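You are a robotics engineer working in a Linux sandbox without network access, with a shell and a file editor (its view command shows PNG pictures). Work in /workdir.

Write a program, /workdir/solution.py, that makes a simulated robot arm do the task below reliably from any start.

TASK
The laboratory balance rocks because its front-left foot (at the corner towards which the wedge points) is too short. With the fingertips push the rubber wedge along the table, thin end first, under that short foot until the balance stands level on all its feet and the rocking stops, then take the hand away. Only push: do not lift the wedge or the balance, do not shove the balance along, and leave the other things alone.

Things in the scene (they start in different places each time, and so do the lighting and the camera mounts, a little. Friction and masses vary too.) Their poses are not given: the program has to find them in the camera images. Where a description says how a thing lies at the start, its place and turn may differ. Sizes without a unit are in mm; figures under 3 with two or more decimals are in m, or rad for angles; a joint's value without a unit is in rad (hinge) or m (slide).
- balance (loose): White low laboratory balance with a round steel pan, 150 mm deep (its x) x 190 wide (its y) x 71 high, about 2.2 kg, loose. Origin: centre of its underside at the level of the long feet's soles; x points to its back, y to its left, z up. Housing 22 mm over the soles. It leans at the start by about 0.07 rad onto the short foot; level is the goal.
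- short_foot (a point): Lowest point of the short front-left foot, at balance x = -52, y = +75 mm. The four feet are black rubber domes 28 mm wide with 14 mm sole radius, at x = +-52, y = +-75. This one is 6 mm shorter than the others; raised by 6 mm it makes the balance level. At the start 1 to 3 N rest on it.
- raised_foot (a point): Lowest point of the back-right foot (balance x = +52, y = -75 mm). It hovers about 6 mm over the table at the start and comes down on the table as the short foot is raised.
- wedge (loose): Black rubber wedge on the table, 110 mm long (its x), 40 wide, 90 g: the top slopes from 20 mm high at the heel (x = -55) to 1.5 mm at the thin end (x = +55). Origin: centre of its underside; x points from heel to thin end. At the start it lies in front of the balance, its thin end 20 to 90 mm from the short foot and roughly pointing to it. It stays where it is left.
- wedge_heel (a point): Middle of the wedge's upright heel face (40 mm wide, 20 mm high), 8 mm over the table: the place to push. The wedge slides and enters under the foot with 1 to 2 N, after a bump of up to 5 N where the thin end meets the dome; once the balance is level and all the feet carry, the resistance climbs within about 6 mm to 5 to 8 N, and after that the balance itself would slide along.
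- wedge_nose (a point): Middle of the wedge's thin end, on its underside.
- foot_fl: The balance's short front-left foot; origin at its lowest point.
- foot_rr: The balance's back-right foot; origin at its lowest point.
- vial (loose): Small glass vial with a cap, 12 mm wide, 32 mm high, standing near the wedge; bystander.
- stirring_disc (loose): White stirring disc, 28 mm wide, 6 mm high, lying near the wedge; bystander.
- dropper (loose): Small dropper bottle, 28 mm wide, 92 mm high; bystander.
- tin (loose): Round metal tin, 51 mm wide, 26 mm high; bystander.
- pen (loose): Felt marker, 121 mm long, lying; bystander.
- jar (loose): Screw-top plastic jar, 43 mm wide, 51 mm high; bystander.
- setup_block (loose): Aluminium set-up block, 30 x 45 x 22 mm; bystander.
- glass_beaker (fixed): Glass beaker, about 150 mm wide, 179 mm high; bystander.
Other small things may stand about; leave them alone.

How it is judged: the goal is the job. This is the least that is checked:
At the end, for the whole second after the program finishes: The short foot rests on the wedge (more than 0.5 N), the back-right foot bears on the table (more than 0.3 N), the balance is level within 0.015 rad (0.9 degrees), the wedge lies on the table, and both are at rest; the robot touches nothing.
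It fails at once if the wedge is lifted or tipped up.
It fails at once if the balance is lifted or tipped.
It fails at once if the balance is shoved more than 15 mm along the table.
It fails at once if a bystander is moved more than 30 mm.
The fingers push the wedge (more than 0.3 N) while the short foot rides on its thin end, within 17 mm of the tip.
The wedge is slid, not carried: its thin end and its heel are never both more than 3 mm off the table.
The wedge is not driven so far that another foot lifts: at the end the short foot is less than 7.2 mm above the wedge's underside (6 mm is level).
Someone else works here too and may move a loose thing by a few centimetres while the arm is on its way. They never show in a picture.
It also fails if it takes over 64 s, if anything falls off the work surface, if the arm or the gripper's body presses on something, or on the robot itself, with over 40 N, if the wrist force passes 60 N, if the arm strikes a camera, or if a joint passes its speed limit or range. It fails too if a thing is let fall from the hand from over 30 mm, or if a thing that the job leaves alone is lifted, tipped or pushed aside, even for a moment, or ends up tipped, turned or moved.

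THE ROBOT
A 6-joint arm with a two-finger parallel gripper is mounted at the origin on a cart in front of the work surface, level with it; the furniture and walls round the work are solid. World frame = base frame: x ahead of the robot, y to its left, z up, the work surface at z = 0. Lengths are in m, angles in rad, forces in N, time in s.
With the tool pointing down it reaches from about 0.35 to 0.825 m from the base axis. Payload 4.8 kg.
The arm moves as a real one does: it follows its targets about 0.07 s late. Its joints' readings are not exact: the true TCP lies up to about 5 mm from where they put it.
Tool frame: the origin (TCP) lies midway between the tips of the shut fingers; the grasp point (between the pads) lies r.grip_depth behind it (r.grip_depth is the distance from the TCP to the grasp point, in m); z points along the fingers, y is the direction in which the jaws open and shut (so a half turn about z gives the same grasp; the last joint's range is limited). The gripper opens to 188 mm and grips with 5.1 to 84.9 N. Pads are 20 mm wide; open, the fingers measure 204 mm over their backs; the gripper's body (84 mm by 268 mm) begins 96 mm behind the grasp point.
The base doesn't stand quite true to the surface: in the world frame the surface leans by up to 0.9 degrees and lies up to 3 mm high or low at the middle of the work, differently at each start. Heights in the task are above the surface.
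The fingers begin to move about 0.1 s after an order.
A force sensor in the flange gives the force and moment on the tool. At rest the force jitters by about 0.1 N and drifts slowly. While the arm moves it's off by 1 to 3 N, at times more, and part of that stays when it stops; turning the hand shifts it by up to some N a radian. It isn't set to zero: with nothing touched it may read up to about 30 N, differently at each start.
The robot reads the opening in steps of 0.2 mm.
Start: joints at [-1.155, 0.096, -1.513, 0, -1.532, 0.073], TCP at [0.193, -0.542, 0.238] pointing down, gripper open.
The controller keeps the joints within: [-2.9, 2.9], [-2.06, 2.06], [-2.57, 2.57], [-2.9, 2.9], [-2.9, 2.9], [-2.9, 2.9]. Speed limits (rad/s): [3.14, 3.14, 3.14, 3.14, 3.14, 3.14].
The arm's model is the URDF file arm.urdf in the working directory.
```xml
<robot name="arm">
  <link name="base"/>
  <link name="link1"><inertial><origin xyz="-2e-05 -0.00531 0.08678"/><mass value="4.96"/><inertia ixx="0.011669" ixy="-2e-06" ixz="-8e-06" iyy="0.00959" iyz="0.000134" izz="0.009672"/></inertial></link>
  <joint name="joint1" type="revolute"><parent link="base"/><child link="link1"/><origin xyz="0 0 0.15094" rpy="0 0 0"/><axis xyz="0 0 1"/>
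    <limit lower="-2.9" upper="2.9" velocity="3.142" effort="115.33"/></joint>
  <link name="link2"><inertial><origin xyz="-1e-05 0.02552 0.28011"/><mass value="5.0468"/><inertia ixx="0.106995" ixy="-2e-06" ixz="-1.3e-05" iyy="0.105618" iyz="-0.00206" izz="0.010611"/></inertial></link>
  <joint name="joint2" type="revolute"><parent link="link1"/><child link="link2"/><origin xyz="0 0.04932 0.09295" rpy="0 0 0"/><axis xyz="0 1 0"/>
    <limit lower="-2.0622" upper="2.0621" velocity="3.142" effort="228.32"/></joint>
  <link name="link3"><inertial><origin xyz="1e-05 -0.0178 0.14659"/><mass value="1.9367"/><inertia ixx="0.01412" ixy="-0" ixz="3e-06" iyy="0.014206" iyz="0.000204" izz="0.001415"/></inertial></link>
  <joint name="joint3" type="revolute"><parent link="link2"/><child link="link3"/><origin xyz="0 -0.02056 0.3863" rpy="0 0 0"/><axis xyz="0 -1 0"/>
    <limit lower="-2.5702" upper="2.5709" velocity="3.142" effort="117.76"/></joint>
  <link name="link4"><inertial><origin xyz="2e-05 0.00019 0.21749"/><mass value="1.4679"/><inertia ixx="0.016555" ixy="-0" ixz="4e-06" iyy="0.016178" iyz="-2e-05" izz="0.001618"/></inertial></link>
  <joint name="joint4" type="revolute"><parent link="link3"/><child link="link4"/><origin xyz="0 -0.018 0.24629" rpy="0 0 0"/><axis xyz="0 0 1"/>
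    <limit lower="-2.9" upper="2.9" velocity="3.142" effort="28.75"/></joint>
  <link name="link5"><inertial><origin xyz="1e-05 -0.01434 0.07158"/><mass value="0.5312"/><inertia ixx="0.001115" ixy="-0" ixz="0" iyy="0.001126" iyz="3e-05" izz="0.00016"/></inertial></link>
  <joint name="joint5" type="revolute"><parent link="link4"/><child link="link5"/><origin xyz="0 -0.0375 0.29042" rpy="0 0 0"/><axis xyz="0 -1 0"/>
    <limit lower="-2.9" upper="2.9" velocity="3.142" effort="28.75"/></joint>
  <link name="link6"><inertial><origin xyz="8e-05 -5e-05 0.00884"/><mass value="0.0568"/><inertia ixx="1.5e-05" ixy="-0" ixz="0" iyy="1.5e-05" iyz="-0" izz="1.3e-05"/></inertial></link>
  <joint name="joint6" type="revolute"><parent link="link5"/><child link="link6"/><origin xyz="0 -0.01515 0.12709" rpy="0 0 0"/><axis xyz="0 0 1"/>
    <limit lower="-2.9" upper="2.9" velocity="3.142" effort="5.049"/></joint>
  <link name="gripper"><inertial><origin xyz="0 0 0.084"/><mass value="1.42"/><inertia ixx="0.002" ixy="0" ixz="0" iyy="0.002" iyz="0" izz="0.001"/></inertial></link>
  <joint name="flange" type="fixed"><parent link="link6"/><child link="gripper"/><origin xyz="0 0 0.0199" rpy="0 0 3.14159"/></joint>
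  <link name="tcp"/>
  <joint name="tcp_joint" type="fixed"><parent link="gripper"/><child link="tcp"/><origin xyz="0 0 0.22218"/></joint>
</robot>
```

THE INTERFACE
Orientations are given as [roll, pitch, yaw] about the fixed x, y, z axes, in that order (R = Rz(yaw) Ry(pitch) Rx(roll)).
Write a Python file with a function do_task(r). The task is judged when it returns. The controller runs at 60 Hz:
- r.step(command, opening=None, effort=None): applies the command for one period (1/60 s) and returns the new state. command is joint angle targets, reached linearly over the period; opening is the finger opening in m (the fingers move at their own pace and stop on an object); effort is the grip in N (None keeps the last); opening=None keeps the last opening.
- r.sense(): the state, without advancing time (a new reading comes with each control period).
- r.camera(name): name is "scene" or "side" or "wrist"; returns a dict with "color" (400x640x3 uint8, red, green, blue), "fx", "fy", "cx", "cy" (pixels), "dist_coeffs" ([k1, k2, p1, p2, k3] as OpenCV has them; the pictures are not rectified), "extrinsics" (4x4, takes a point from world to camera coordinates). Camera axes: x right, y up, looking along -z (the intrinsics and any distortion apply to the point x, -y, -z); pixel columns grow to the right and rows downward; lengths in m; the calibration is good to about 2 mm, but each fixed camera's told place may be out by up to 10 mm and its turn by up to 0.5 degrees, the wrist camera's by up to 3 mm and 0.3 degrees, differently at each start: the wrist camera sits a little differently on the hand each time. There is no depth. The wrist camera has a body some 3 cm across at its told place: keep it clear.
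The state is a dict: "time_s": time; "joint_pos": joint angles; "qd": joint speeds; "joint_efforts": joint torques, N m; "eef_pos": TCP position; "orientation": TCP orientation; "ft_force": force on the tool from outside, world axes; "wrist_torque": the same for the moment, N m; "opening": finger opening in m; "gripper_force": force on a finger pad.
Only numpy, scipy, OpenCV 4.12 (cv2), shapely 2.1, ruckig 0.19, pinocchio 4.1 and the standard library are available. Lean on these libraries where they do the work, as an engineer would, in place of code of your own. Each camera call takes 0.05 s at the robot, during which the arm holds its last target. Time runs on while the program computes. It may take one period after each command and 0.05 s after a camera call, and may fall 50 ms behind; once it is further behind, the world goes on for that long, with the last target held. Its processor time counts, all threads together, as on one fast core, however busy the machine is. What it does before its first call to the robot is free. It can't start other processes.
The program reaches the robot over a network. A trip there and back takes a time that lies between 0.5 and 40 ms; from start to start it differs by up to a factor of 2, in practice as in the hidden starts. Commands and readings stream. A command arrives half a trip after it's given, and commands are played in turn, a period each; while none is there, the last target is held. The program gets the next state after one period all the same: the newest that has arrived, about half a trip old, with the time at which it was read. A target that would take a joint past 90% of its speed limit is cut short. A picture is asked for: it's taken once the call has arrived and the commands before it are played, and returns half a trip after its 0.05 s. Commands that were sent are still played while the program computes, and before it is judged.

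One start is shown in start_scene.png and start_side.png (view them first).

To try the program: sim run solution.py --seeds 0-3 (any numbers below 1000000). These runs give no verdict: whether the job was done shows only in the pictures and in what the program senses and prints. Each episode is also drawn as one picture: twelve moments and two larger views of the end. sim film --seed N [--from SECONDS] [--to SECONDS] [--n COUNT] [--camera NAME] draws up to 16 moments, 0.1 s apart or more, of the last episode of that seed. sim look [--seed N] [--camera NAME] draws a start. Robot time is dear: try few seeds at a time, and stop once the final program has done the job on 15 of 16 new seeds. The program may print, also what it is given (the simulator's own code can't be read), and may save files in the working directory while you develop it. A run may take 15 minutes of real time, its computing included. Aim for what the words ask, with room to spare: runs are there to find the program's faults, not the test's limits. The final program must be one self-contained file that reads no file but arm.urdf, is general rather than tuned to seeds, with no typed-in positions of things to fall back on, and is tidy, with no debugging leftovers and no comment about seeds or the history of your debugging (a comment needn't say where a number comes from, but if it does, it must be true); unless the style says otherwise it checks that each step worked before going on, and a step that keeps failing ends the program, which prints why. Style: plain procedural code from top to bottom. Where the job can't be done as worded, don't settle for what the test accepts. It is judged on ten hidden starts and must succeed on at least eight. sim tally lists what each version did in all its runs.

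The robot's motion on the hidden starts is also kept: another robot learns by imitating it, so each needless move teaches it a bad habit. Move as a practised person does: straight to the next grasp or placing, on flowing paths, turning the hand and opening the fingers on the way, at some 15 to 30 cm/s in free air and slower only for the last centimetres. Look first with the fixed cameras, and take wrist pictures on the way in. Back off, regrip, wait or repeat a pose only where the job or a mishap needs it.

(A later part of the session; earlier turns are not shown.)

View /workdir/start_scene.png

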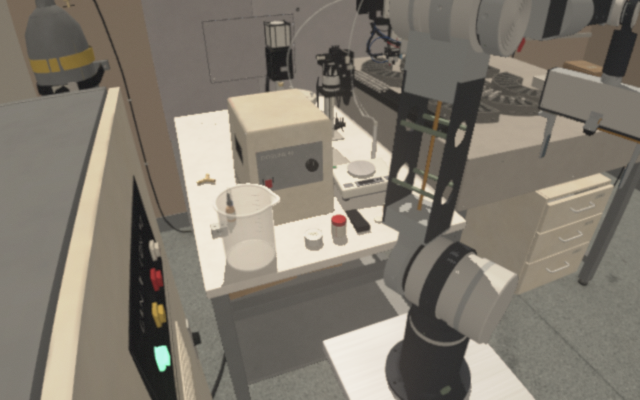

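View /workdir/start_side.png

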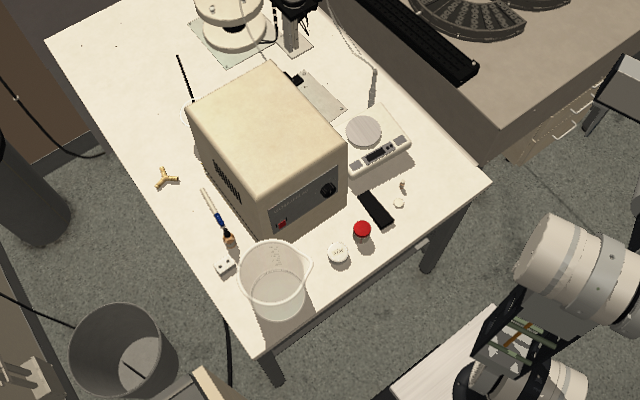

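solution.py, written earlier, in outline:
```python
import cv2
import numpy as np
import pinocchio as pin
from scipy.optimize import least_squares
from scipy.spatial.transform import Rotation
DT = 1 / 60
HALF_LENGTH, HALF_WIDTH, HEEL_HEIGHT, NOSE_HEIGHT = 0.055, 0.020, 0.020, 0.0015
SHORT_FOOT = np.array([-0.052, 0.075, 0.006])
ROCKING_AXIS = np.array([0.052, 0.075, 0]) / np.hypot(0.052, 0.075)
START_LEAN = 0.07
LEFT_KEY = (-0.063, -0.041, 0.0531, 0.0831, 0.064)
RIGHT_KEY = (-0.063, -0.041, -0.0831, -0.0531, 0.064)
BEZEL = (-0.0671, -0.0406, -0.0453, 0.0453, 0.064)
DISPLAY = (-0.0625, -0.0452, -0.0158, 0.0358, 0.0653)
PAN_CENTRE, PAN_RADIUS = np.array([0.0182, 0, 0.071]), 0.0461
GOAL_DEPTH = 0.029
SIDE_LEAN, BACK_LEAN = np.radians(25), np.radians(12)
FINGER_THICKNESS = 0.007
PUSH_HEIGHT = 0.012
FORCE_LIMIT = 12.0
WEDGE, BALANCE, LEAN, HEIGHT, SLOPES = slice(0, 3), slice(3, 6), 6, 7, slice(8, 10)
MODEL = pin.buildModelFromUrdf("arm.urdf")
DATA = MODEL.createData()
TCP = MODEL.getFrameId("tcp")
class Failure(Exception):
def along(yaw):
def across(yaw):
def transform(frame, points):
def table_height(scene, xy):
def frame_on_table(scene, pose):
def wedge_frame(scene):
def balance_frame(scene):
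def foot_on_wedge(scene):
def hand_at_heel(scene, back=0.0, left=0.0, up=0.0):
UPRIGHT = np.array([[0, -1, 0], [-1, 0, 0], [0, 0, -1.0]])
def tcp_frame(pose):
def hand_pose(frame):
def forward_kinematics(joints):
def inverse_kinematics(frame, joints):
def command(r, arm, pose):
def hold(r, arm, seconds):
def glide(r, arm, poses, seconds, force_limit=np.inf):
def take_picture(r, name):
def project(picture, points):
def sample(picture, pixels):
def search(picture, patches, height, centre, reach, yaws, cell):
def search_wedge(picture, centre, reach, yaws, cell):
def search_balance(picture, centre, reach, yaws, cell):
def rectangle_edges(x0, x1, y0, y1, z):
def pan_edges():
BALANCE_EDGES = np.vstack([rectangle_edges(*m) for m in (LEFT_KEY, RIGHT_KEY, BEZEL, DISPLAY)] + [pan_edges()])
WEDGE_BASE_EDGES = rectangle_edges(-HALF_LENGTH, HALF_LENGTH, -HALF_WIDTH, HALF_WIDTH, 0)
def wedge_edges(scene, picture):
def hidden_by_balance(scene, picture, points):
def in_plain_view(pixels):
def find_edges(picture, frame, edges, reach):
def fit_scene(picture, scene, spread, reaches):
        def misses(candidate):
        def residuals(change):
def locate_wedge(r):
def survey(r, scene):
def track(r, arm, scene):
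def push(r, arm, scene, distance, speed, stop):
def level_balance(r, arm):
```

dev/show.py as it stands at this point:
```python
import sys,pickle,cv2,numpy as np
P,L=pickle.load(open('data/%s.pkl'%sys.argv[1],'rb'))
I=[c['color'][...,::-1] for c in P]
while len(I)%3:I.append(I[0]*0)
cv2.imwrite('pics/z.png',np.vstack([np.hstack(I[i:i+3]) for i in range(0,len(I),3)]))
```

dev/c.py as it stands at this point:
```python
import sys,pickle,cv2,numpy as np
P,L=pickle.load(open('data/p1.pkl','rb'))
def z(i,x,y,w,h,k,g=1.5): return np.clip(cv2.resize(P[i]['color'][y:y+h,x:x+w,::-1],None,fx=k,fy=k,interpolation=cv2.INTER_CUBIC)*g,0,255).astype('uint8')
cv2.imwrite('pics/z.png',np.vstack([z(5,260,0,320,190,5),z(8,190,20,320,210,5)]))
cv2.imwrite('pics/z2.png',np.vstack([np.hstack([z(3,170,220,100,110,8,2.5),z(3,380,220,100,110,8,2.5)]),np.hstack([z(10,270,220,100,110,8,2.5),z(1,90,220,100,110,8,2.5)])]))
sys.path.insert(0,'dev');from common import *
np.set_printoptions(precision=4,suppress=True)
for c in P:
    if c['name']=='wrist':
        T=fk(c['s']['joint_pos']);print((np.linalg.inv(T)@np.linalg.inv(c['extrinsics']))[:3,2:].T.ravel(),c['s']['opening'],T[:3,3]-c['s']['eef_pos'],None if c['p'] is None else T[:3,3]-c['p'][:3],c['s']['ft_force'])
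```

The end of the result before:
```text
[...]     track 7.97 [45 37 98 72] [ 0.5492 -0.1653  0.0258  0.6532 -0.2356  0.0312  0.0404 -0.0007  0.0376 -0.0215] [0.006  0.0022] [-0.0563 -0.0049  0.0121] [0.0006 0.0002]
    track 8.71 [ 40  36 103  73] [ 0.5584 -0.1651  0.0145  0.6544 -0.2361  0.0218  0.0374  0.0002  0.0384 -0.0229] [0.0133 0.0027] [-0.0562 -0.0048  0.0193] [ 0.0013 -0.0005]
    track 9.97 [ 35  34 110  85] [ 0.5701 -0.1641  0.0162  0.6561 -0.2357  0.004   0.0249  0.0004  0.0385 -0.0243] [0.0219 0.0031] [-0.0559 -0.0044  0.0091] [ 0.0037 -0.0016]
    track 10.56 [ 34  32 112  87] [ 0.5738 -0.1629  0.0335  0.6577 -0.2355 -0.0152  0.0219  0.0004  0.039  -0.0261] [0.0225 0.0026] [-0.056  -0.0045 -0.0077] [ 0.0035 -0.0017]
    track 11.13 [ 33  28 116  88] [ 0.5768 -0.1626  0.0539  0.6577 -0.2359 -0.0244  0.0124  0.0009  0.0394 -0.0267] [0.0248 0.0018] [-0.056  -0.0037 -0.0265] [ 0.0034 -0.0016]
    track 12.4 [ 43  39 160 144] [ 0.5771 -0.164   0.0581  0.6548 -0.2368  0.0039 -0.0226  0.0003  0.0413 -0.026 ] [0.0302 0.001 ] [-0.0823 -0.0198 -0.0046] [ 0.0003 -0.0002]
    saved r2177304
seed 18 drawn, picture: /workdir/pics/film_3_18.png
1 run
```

```bash
cd /workdir; python3 dev/show.py r2177304; cat > dev/force.py <<'E'
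import sys,pickle,numpy as np,cv2;sys.path.insert(0,'.');import solution as S
rows=[]
for n in sys.argv[1:]:
    P,L=pickle.load(open('data/%s.pkl'%n,'rb'))
    t=np.array([s['time_s'] for q,s in L]);F=np.array([s['ft_force'] for q,s in L])
    C=np.array([S.hand_pose(S.forward_kinematics(q)) for q,s in L]);A=np.array([S.hand_pose(S.forward_kinematics(s['joint_pos'])) for q,s in L])
    k=[c['k'] for c in P if c['name']=='wrist'][0];F=F-F[k-1];d=np.c_[np.cos(C[:,3]),np.sin(C[:,3])];nn=d[:,::-1]*[-1,1];E=(C-A)*1e3
    im=np.full((440,1600,3),255,'uint8');X=(t-t[k])/(t[-1]-t[k])*1590
    for v in range(-10,11,2):cv2.line(im,(0,220-v*20),(1600,220-v*20),(200,200,200) if v else (0,0,0));cv2.putText(im,str(v),(0,220-v*20),0,.4,0)
    for c in P[2:]:x=int(X[c['k']-1]);cv2.line(im,(x,0),(x,440),(220,220,220));cv2.putText(im,'%.1f'%t[c['k']-1],(x,430),0,.4,0)
    for y,col in (((F[:,:2]*d).sum(1),(0,0,255)),((F[:,:2]*nn).sum(1),(0,160,0)),(F[:,2],(255,0,0)),((E[:,:2]*d).sum(1),(200,150,255)),((E[:,:2]*nn).sum(1),(120,230,120)),(E[:,2],(255,200,120))):
        cv2.polylines(im,[np.c_[X,220-y*20][k:].astype('int32')],False,col,1,cv2.LINE_AA)
    cv2.putText(im,n,(40,20),0,.6,0);rows.append(im)
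cv2.imwrite('pics/z2.png',np.vstack(rows))
E
python3 dev/force.py r2177304
```

View /workdir/pics/z.png

View /workdir/pics/z2.png

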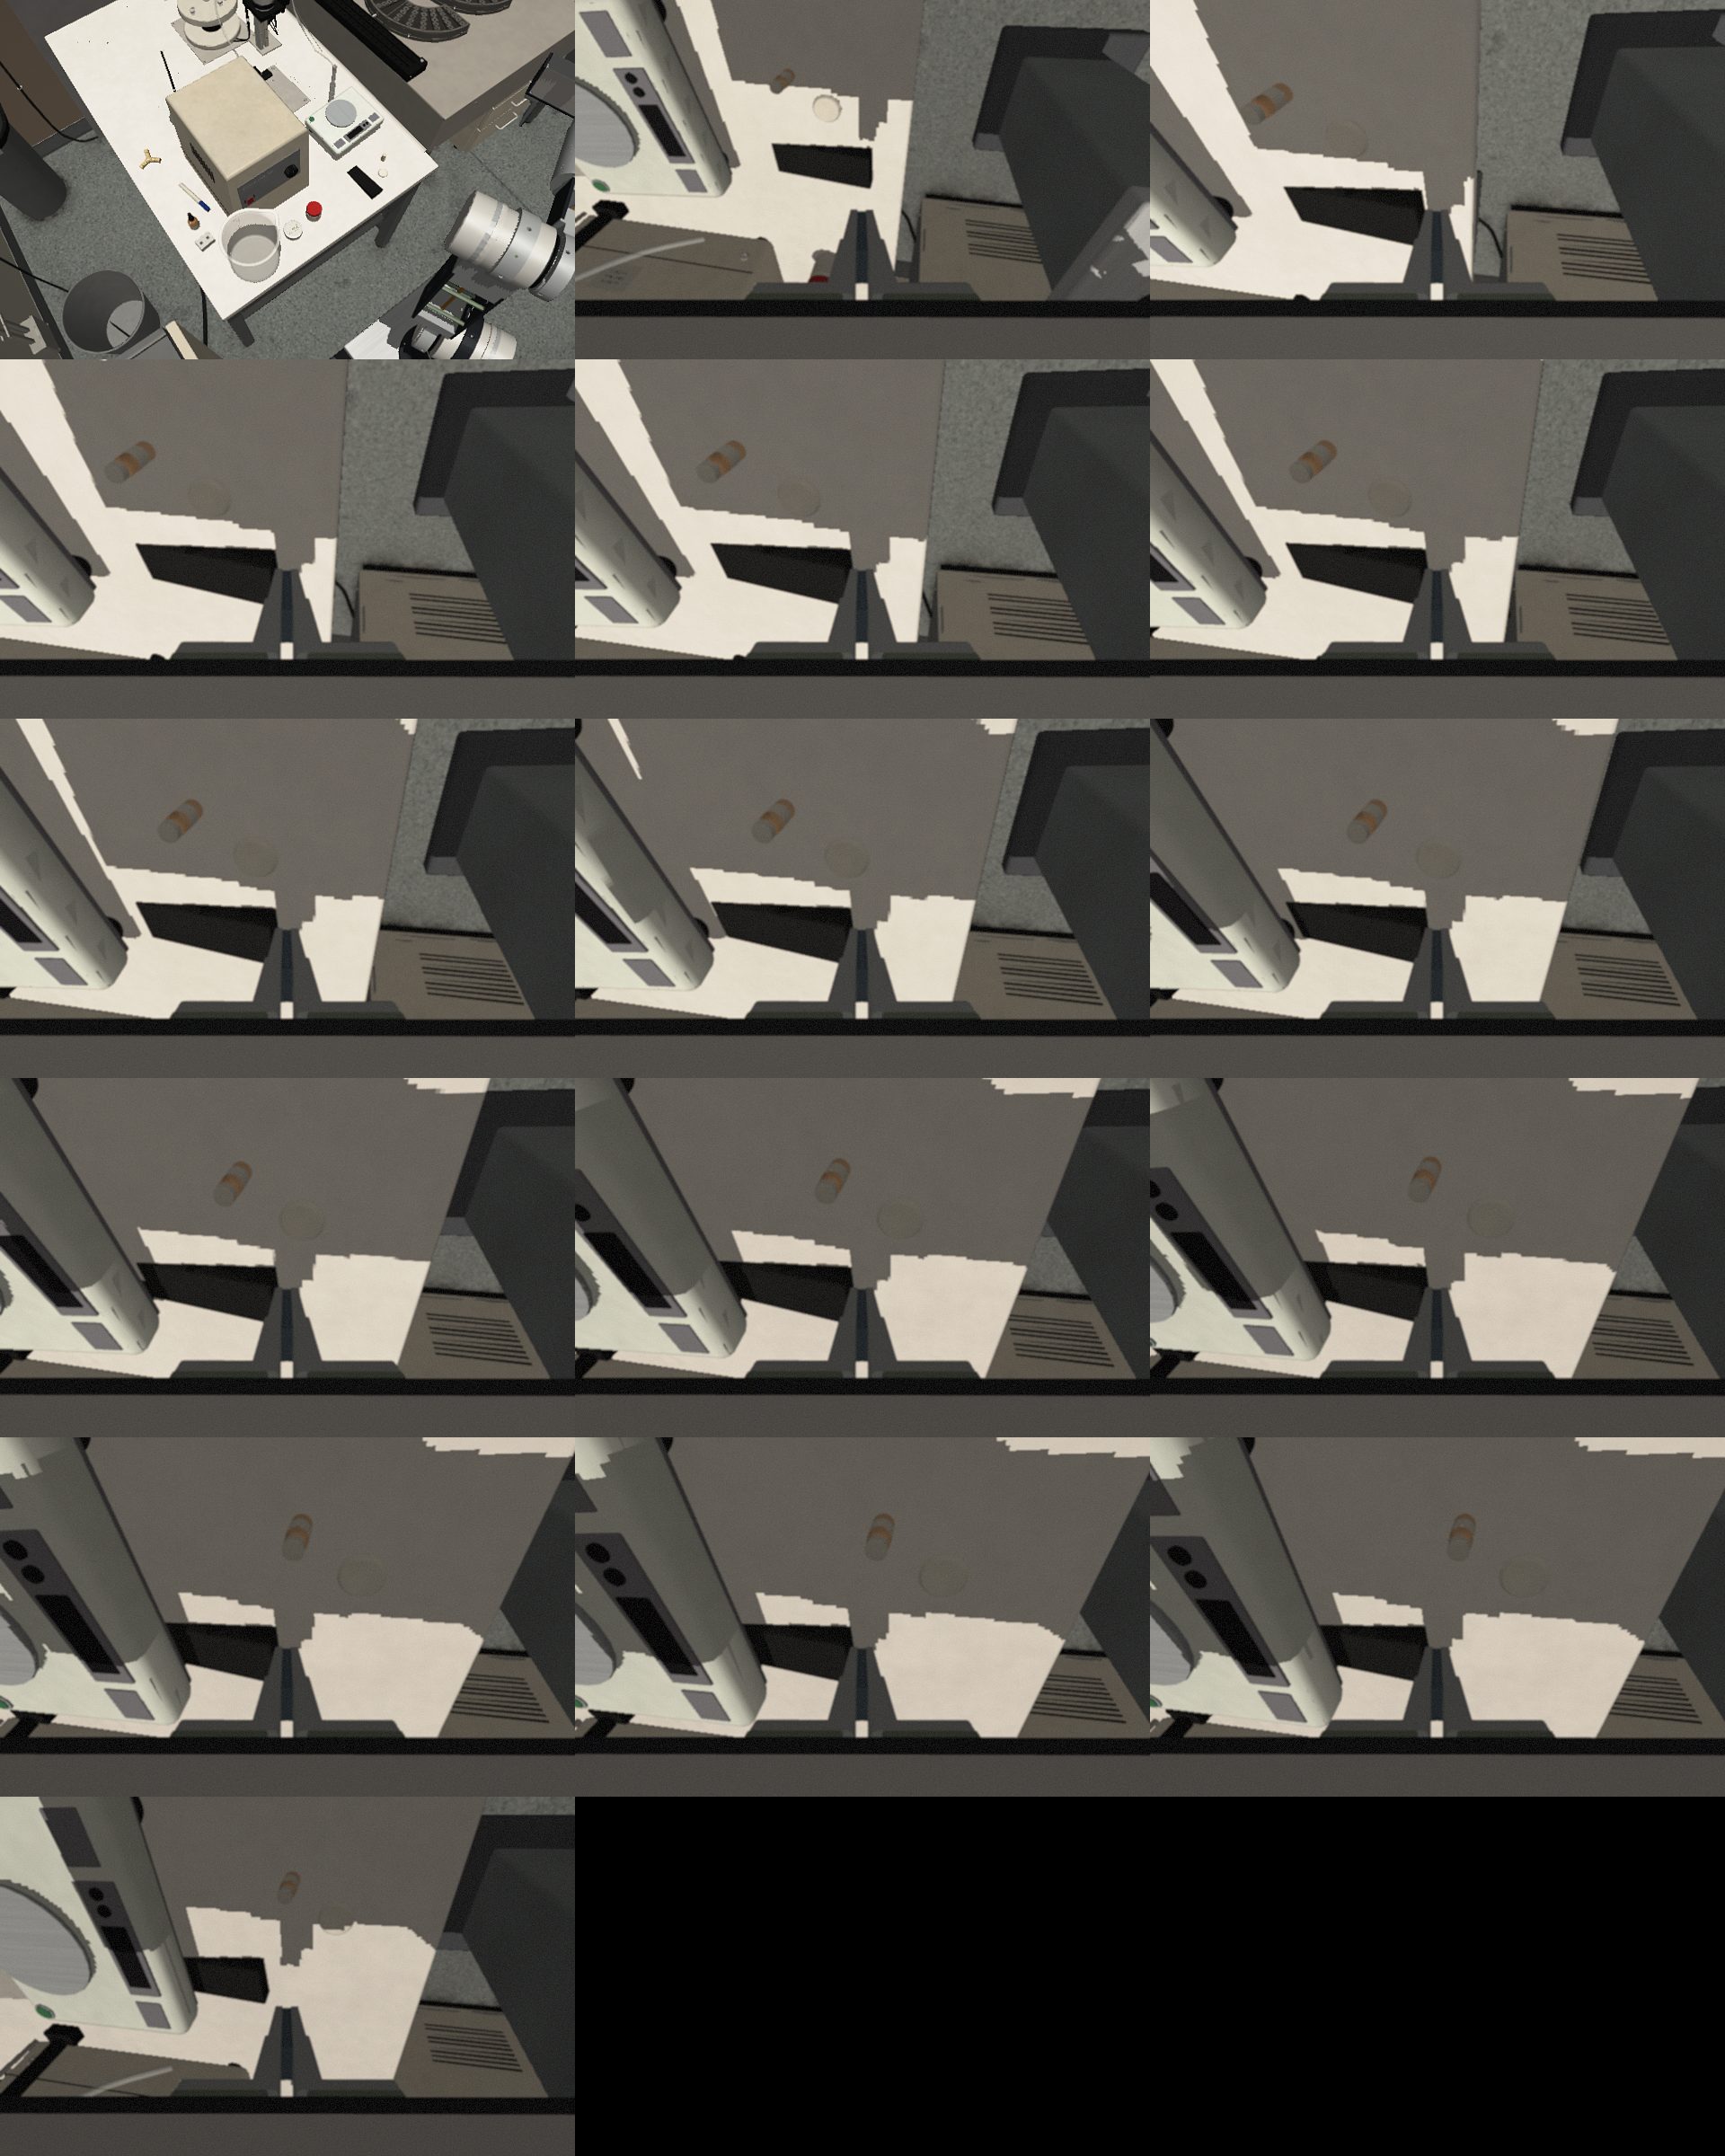

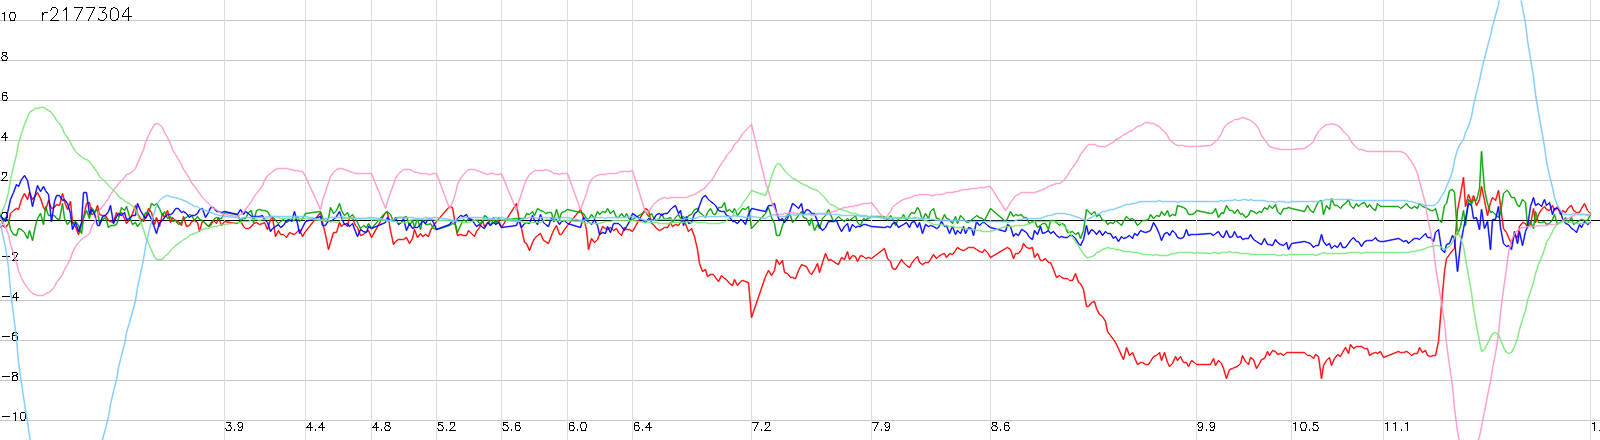

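```bash
cd /workdir; cat > dev/ov.py <<'E'
import sys,pickle,numpy as np,cv2;sys.path.insert(0,'.');import solution as S
np.set_printoptions(suppress=True,linewidth=200,precision=4)
class R:
    def __init__(s,c):s.c=c
    def camera(s,n):return dict(s.c)
def pic(c):return S.take_picture(R(c),'')
def overlay(p,sc,k=3,box=(0,0,340,330)):
    im=cv2.resize((255*(p['color'][...,::-1]/255.)**.6).astype('uint8'),None,fx=k,fy=k,interpolation=cv2.INTER_CUBIC)
    for fr,e in ((S.wedge_frame(sc),S.wedge_edges(sc,p)),(S.balance_frame(sc),S.BALANCE_EDGES)):
        f,n,v,c=S.find_edges(p,fr,e,3);u=S.project(p,S.transform(fr,e[:,0]))
        for a in u:cv2.circle(im,tuple(((a+.5)*k-.5).round().astype(int)),1,(0,0,255),-1)
        for a in f[v&c]:cv2.circle(im,tuple(((a+.5)*k-.5).round().astype(int)),1,(0,255,0),-1)
    return im[box[1]*k:box[3]*k,box[0]*k:box[2]*k]
if __name__=='__main__':
    P,L=pickle.load(open('data/r2177304.pkl','rb'))
    a=overlay(pic(P[1]),np.array([0.4706,-0.1709,0.0296,0.6491,-0.2372,0.0583,0.0696,-0.0006,0.0239,-0.0079]),5,(0,0,360,230))
    b=overlay(pic(P[7]),np.array([0.5182,-0.1663,0.0214,0.6507,-0.2362,0.0478,0.07,-0.0005,0.0363,-0.017]),5,(0,110,360,310))
    cv2.imwrite('pics/z.png',np.vstack([a,b]))
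E
python3 dev/ov.py
```

View /workdir/pics/z.png

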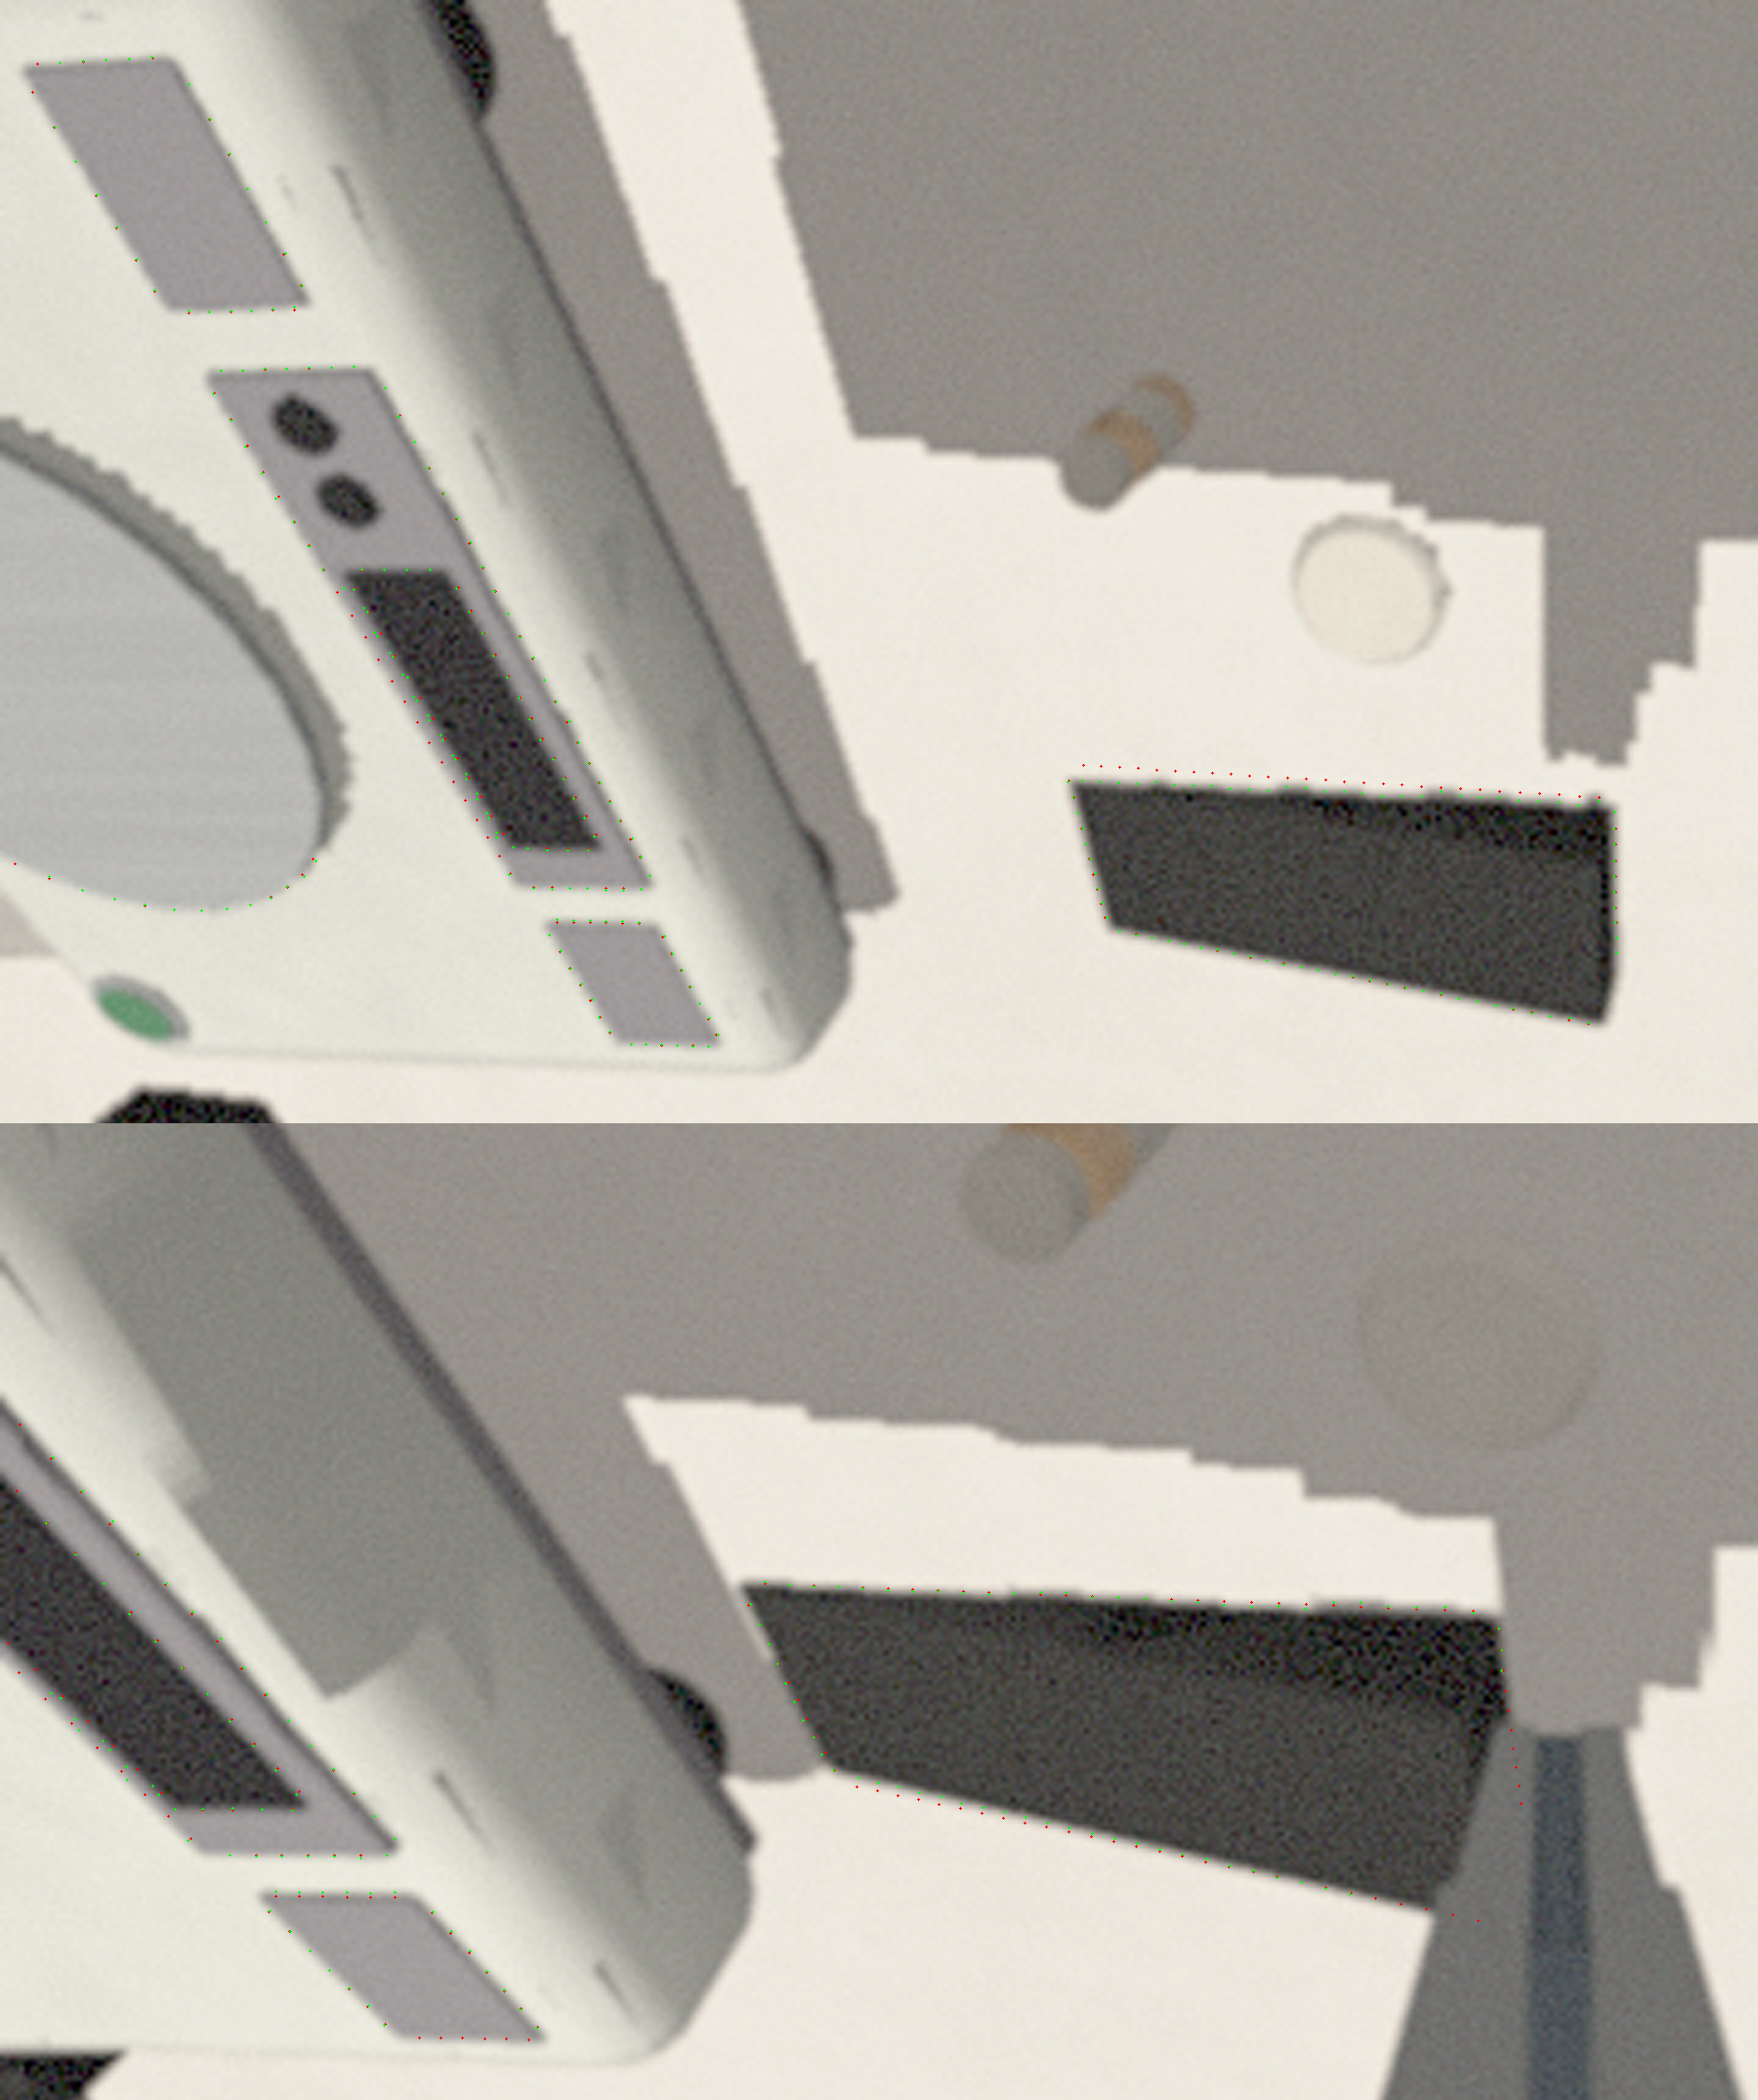

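```bash
cd /workdir; cat > dev/bundle.py <<'E'
import sys;sys.path.insert(0,'dev');from ov import *
from scipy.optimize import least_squares
from scipy.sparse import lil_matrix
import pinocchio as pin
names='zp xk0 xk1 yk0 yk1 xb0 xb1 yb xd0 xd1 yd0 yd1 zd px R zpan wn wh wnt wht xn xh xht hh lean'.split()
m0=np.array([64,-63,-41,53.1,83.1,-67.1,-40.6,45.3,-62.5,-45.2,-15.8,35.8,65.3,18.2,46.1,71,19,20,19,20,55,55,55,20,70.])
def rect(x0,x1,y0,y1,z,n):
    c=np.array([[x0,y0,z],[x1,y0,z],[x1,y1,z],[x0,y1,z]]);return poly(c,n)
def poly(c,n):
    o=[]
    for i in range(4):
        a,b=c[i],c[(i+1)%4];t=(b-a)/np.linalg.norm(b-a);s=np.linspace(.1,.9,n[i%2])[:,None]
        o.append(np.stack([a+s*(b-a),t+0*s,np.array([t[1],-t[0],0])+0*s],1))
    return np.vstack(o)
def model(m):
    zp,xk0,xk1,yk0,yk1,xb0,xb1,yb,xd0,xd1,yd0,yd1,zd,px,R,zpan,wn,wh,wnt,wht,xn,xh,xht,hh,lean=m/1000
    a=np.linspace(-.5,2.2,25);N=np.c_[np.cos(a),np.sin(a),0*a]
    B=np.vstack([rect(xk0,xk1,yk0,yk1,zp,(6,7)),rect(xk0,xk1,-yk1,-yk0,zp,(6,7)),rect(xb0,xb1,-yb,yb,zp,(6,18)),rect(xd0,xd1,yd0,yd1,zd,(4,10)),np.stack([[px,0,zpan]+R*N,np.c_[-N[:,1],N[:,0],0*a],N],1)])
    lo=poly(np.array([[-xh,-wh,0],[xn,-wn,0],[xn,wn,0],[-xh,wh,0]]),(25,10));up=poly(np.array([[-xht,-wht,hh],[xn,-wnt,.0015],[xn,wnt,.0015],[-xht,wht,hh]]),(25,10))
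    return B,lo,up,lean
def dT(v):return pin.exp6(np.asarray(v)).homogeneous
def run(runs,fixed={},out=None):
    # runs: list of (scene0,[(pic,wedge0 or None)])
    x=list(m0);views=[];pri=[];sd=np.full(len(m0),3.);sd[15]=.001;sd[1:3]=.02;sd[-1]=1;sd[23]=.5
    for k,v in fixed.items():x[names.index(k)]=v;sd[names.index(k)]=.001
    sd=list(sd)
    def add(v,s):i=len(x);x.extend(v);sd.extend(s);return slice(i,len(x))
    for sc,ps in runs:
        a=add(sc,[.02,.02,.2,.02,.02,.2,1e-6,.01,.012,.012]);mt=add(np.zeros(6),[.002]*3+[.003]*3)
        for p,w in ps:views.append((p,a,mt,add(np.zeros(6),[.0007]*3+[.0007]*3),None if w is None else add(w,[.02,.02,.2])))
    x0=np.array(x);sd=np.array(sd);x=x0.copy()
    def geo(x,v,md):
        p,a,mt,pv,w=v;sc=x[a].copy();sc[6]=md[3]
        if w is not None:sc[7]=S.table_height(sc,x[w][:2]);sc[:3]=x[w]
        E=dT(x[pv])@dT(x[mt])@p['extrinsics'];return dict(p,extrinsics=E,eye=np.linalg.inv(E)[:3,3]),sc
    for reach in (5,3,2,2):
        md=model(x[:len(m0)]);Ms=[]
        for v in views:
            p,sc=geo(x,v,md);B,lo,up,_=md;eye=S.transform(np.linalg.inv(S.wedge_frame(sc)),p['eye']);u=((eye-lo[:,0])*lo[:,2]).sum(1)<0
            W=np.where(u[:,None,None],up,lo);f,n,vi,c=S.find_edges(p,S.wedge_frame(sc),W,reach);ok=vi&c&~S.hidden_by_balance(sc,p,S.transform(S.wedge_frame(sc),W[:,0]))&p.get('wok',True)
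            f2,n2,v2,c2=S.find_edges(p,S.balance_frame(sc),B,min(reach,3));Ms.append((u,f,n,ok,f2,n2,v2&c2&(f2[:,1]<p.get('maxrow',400))))
        def res(z,full=False):
            x=x0+z*sd;md=model(x[:len(m0)]);B,lo,up,_=md;o=[]
            for v,(u,f,n,ok,f2,n2,ok2) in zip(views,Ms):
                p,sc=geo(x,v,md);W=np.where(u[:,None],up[:,0],lo[:,0])
                o+=[((S.project(p,S.transform(S.wedge_frame(sc),W))-f)*n).sum(1)[ok],((S.project(p,S.transform(S.balance_frame(sc),B[:,0]))-f2)*n2).sum(1)[ok2]]
            if full:return o
            e=np.concatenate(o)/.3;return np.r_[e/(1+e*e)**.3,z]
        r=least_squares(res,(x-x0)/sd,max_nfev=8);x=x0+r.x*sd
    print(dict(zip(names,x[:len(m0)].round(2).tolist())))
    print('sd',np.sqrt(np.diag(np.linalg.inv(r.jac.T@r.jac)))[:len(m0)]*sd[:len(m0)])
    print([(len(e),round(float(np.median(np.abs(e))),2)) for e in res(r.x,True) if len(e)])
    last=None
    for v in views:
        if v[1]!=last:print('scene',x[v[1]],'mount',x[v[2]]);last=v[1]
    return x
def old():
    P,_=pickle.load(open('data/p1.pkl','rb'));ps=[]
    for i in (2,3,4,5,8,10,11):
        p=pic(P[i]);p['wok']=i<5;p['maxrow']=228;ps.append((p,None))
    return (np.array([.4715,-.162,.05,.6516,-.240,.066,.07,-.001,.015,-.004]),ps)
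if __name__=='__main__':
    P,_=pickle.load(open('data/r2177304.pkl','rb'))
    W={1:None,2:None,4:[.4886,-.1667,.0276],6:[.508,-.1667,.0233],7:[.5182,-.1663,.0214]}
    run([old(),(np.array([0.471,-0.169,0.05,0.6491,-0.2372,0.0583,0.07,-0.0006,0.02,-0.006]),[(pic(P[i]),w) for i,w in W.items()])])
E
time python3 dev/bundle.py
```

```text
{'zp': 63.42, 'xk0': -63.01, 'xk1': -40.99, 'yk0': 52.97, 'yk1': 82.98, 'xb0': -67.03, 'xb1': -40.59, 'yb': 45.28, 'xd0': -62.64, 'xd1': -45.2, 'yd0': -15.79, 'yd1': 35.66, 'zd': 65.19, 'px': 17.66, 'R': 46.01, 'zpan': 71.0, 'wn': 19.24, 'wh': 21.84, 'wnt': 16.92, 'wht': 16.13, 'xn': 54.69, 'xh': 54.77, 'xht': 54.94, 'hh': 20.71, 'lean': 71.02}
sd [0.2463 0.0195 0.0195 0.1214 0.1857 0.0483 0.0479 0.1061 0.0627 0.0593 0.0699 0.0977 0.2581 0.2021 0.1305 0.001  0.5768 0.434  0.5638 0.2398 1.7119 1.7082 1.7091 0.3821 0.9656]
[(19, 0.14), (128, 0.09), (10, 0.18), (120, 0.08), (12, 0.1), (133, 0.1), (144, 0.14), (72, 0.21), (149, 0.08), (70, 0.1), (137, 0.21), (59, 0.13), (16, 0.34), (59, 0.07), (37, 0.17), (59, 0.12), (48, 0.24), (59, 0.1), (57, 0.31)]
scene [ 0.4729 -0.1581  0.0495  0.6526 -0.2352  0.0656  0.07    0.0013  0.0191 -0.0036] mount [ 0.0035 -0.0037 -0.0004  0.0006 -0.0006 -0.0018]
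scene [ 0.4707 -0.1678  0.0343  0.649  -0.2363  0.0587  0.07    0.0015  0.0206 -0.0057] mount [ 0.0003 -0.0001  0.0001  0.0011 -0.0007 -0.0004]

real	0m16.143s
user	0m26.181s
sys	0m0.265s
```

```bash
cd /workdir; cat > dev/d.py <<'E'
import sys;sys.path.insert(0,'dev');from ov import *
A,_=pickle.load(open('data/p1.pkl','rb'));B,_=pickle.load(open('data/r2177304.pkl','rb'))
print(A[0]['extrinsics']-B[0]['extrinsics'],A[2]['fx'],B[1]['fx'])
z=lambda c:cv2.resize(c['color'][90:240,320:460,::-1],None,fx=6,fy=6,interpolation=cv2.INTER_CUBIC)
sc=np.array([.4715,-.160,.05,.6516,-.240,.066,.07,-.001,.015,-.004])
o=[overlay(pic(A[i]),sc,6,(250,100,390,270)) for i in (3,4)]
cv2.imwrite('pics/z.png',np.vstack([np.hstack([z(A[0]),z(B[0])]),np.hstack(o)]))
E
python3 dev/d.py
```

View /workdir/pics/z.png

```text
[[0. 0. 0. 0.]
 [0. 0. 0. 0.]
 [0. 0. 0. 0.]
 [0. 0. 0. 0.]] 332.20217992613107 332.20217992613107
```

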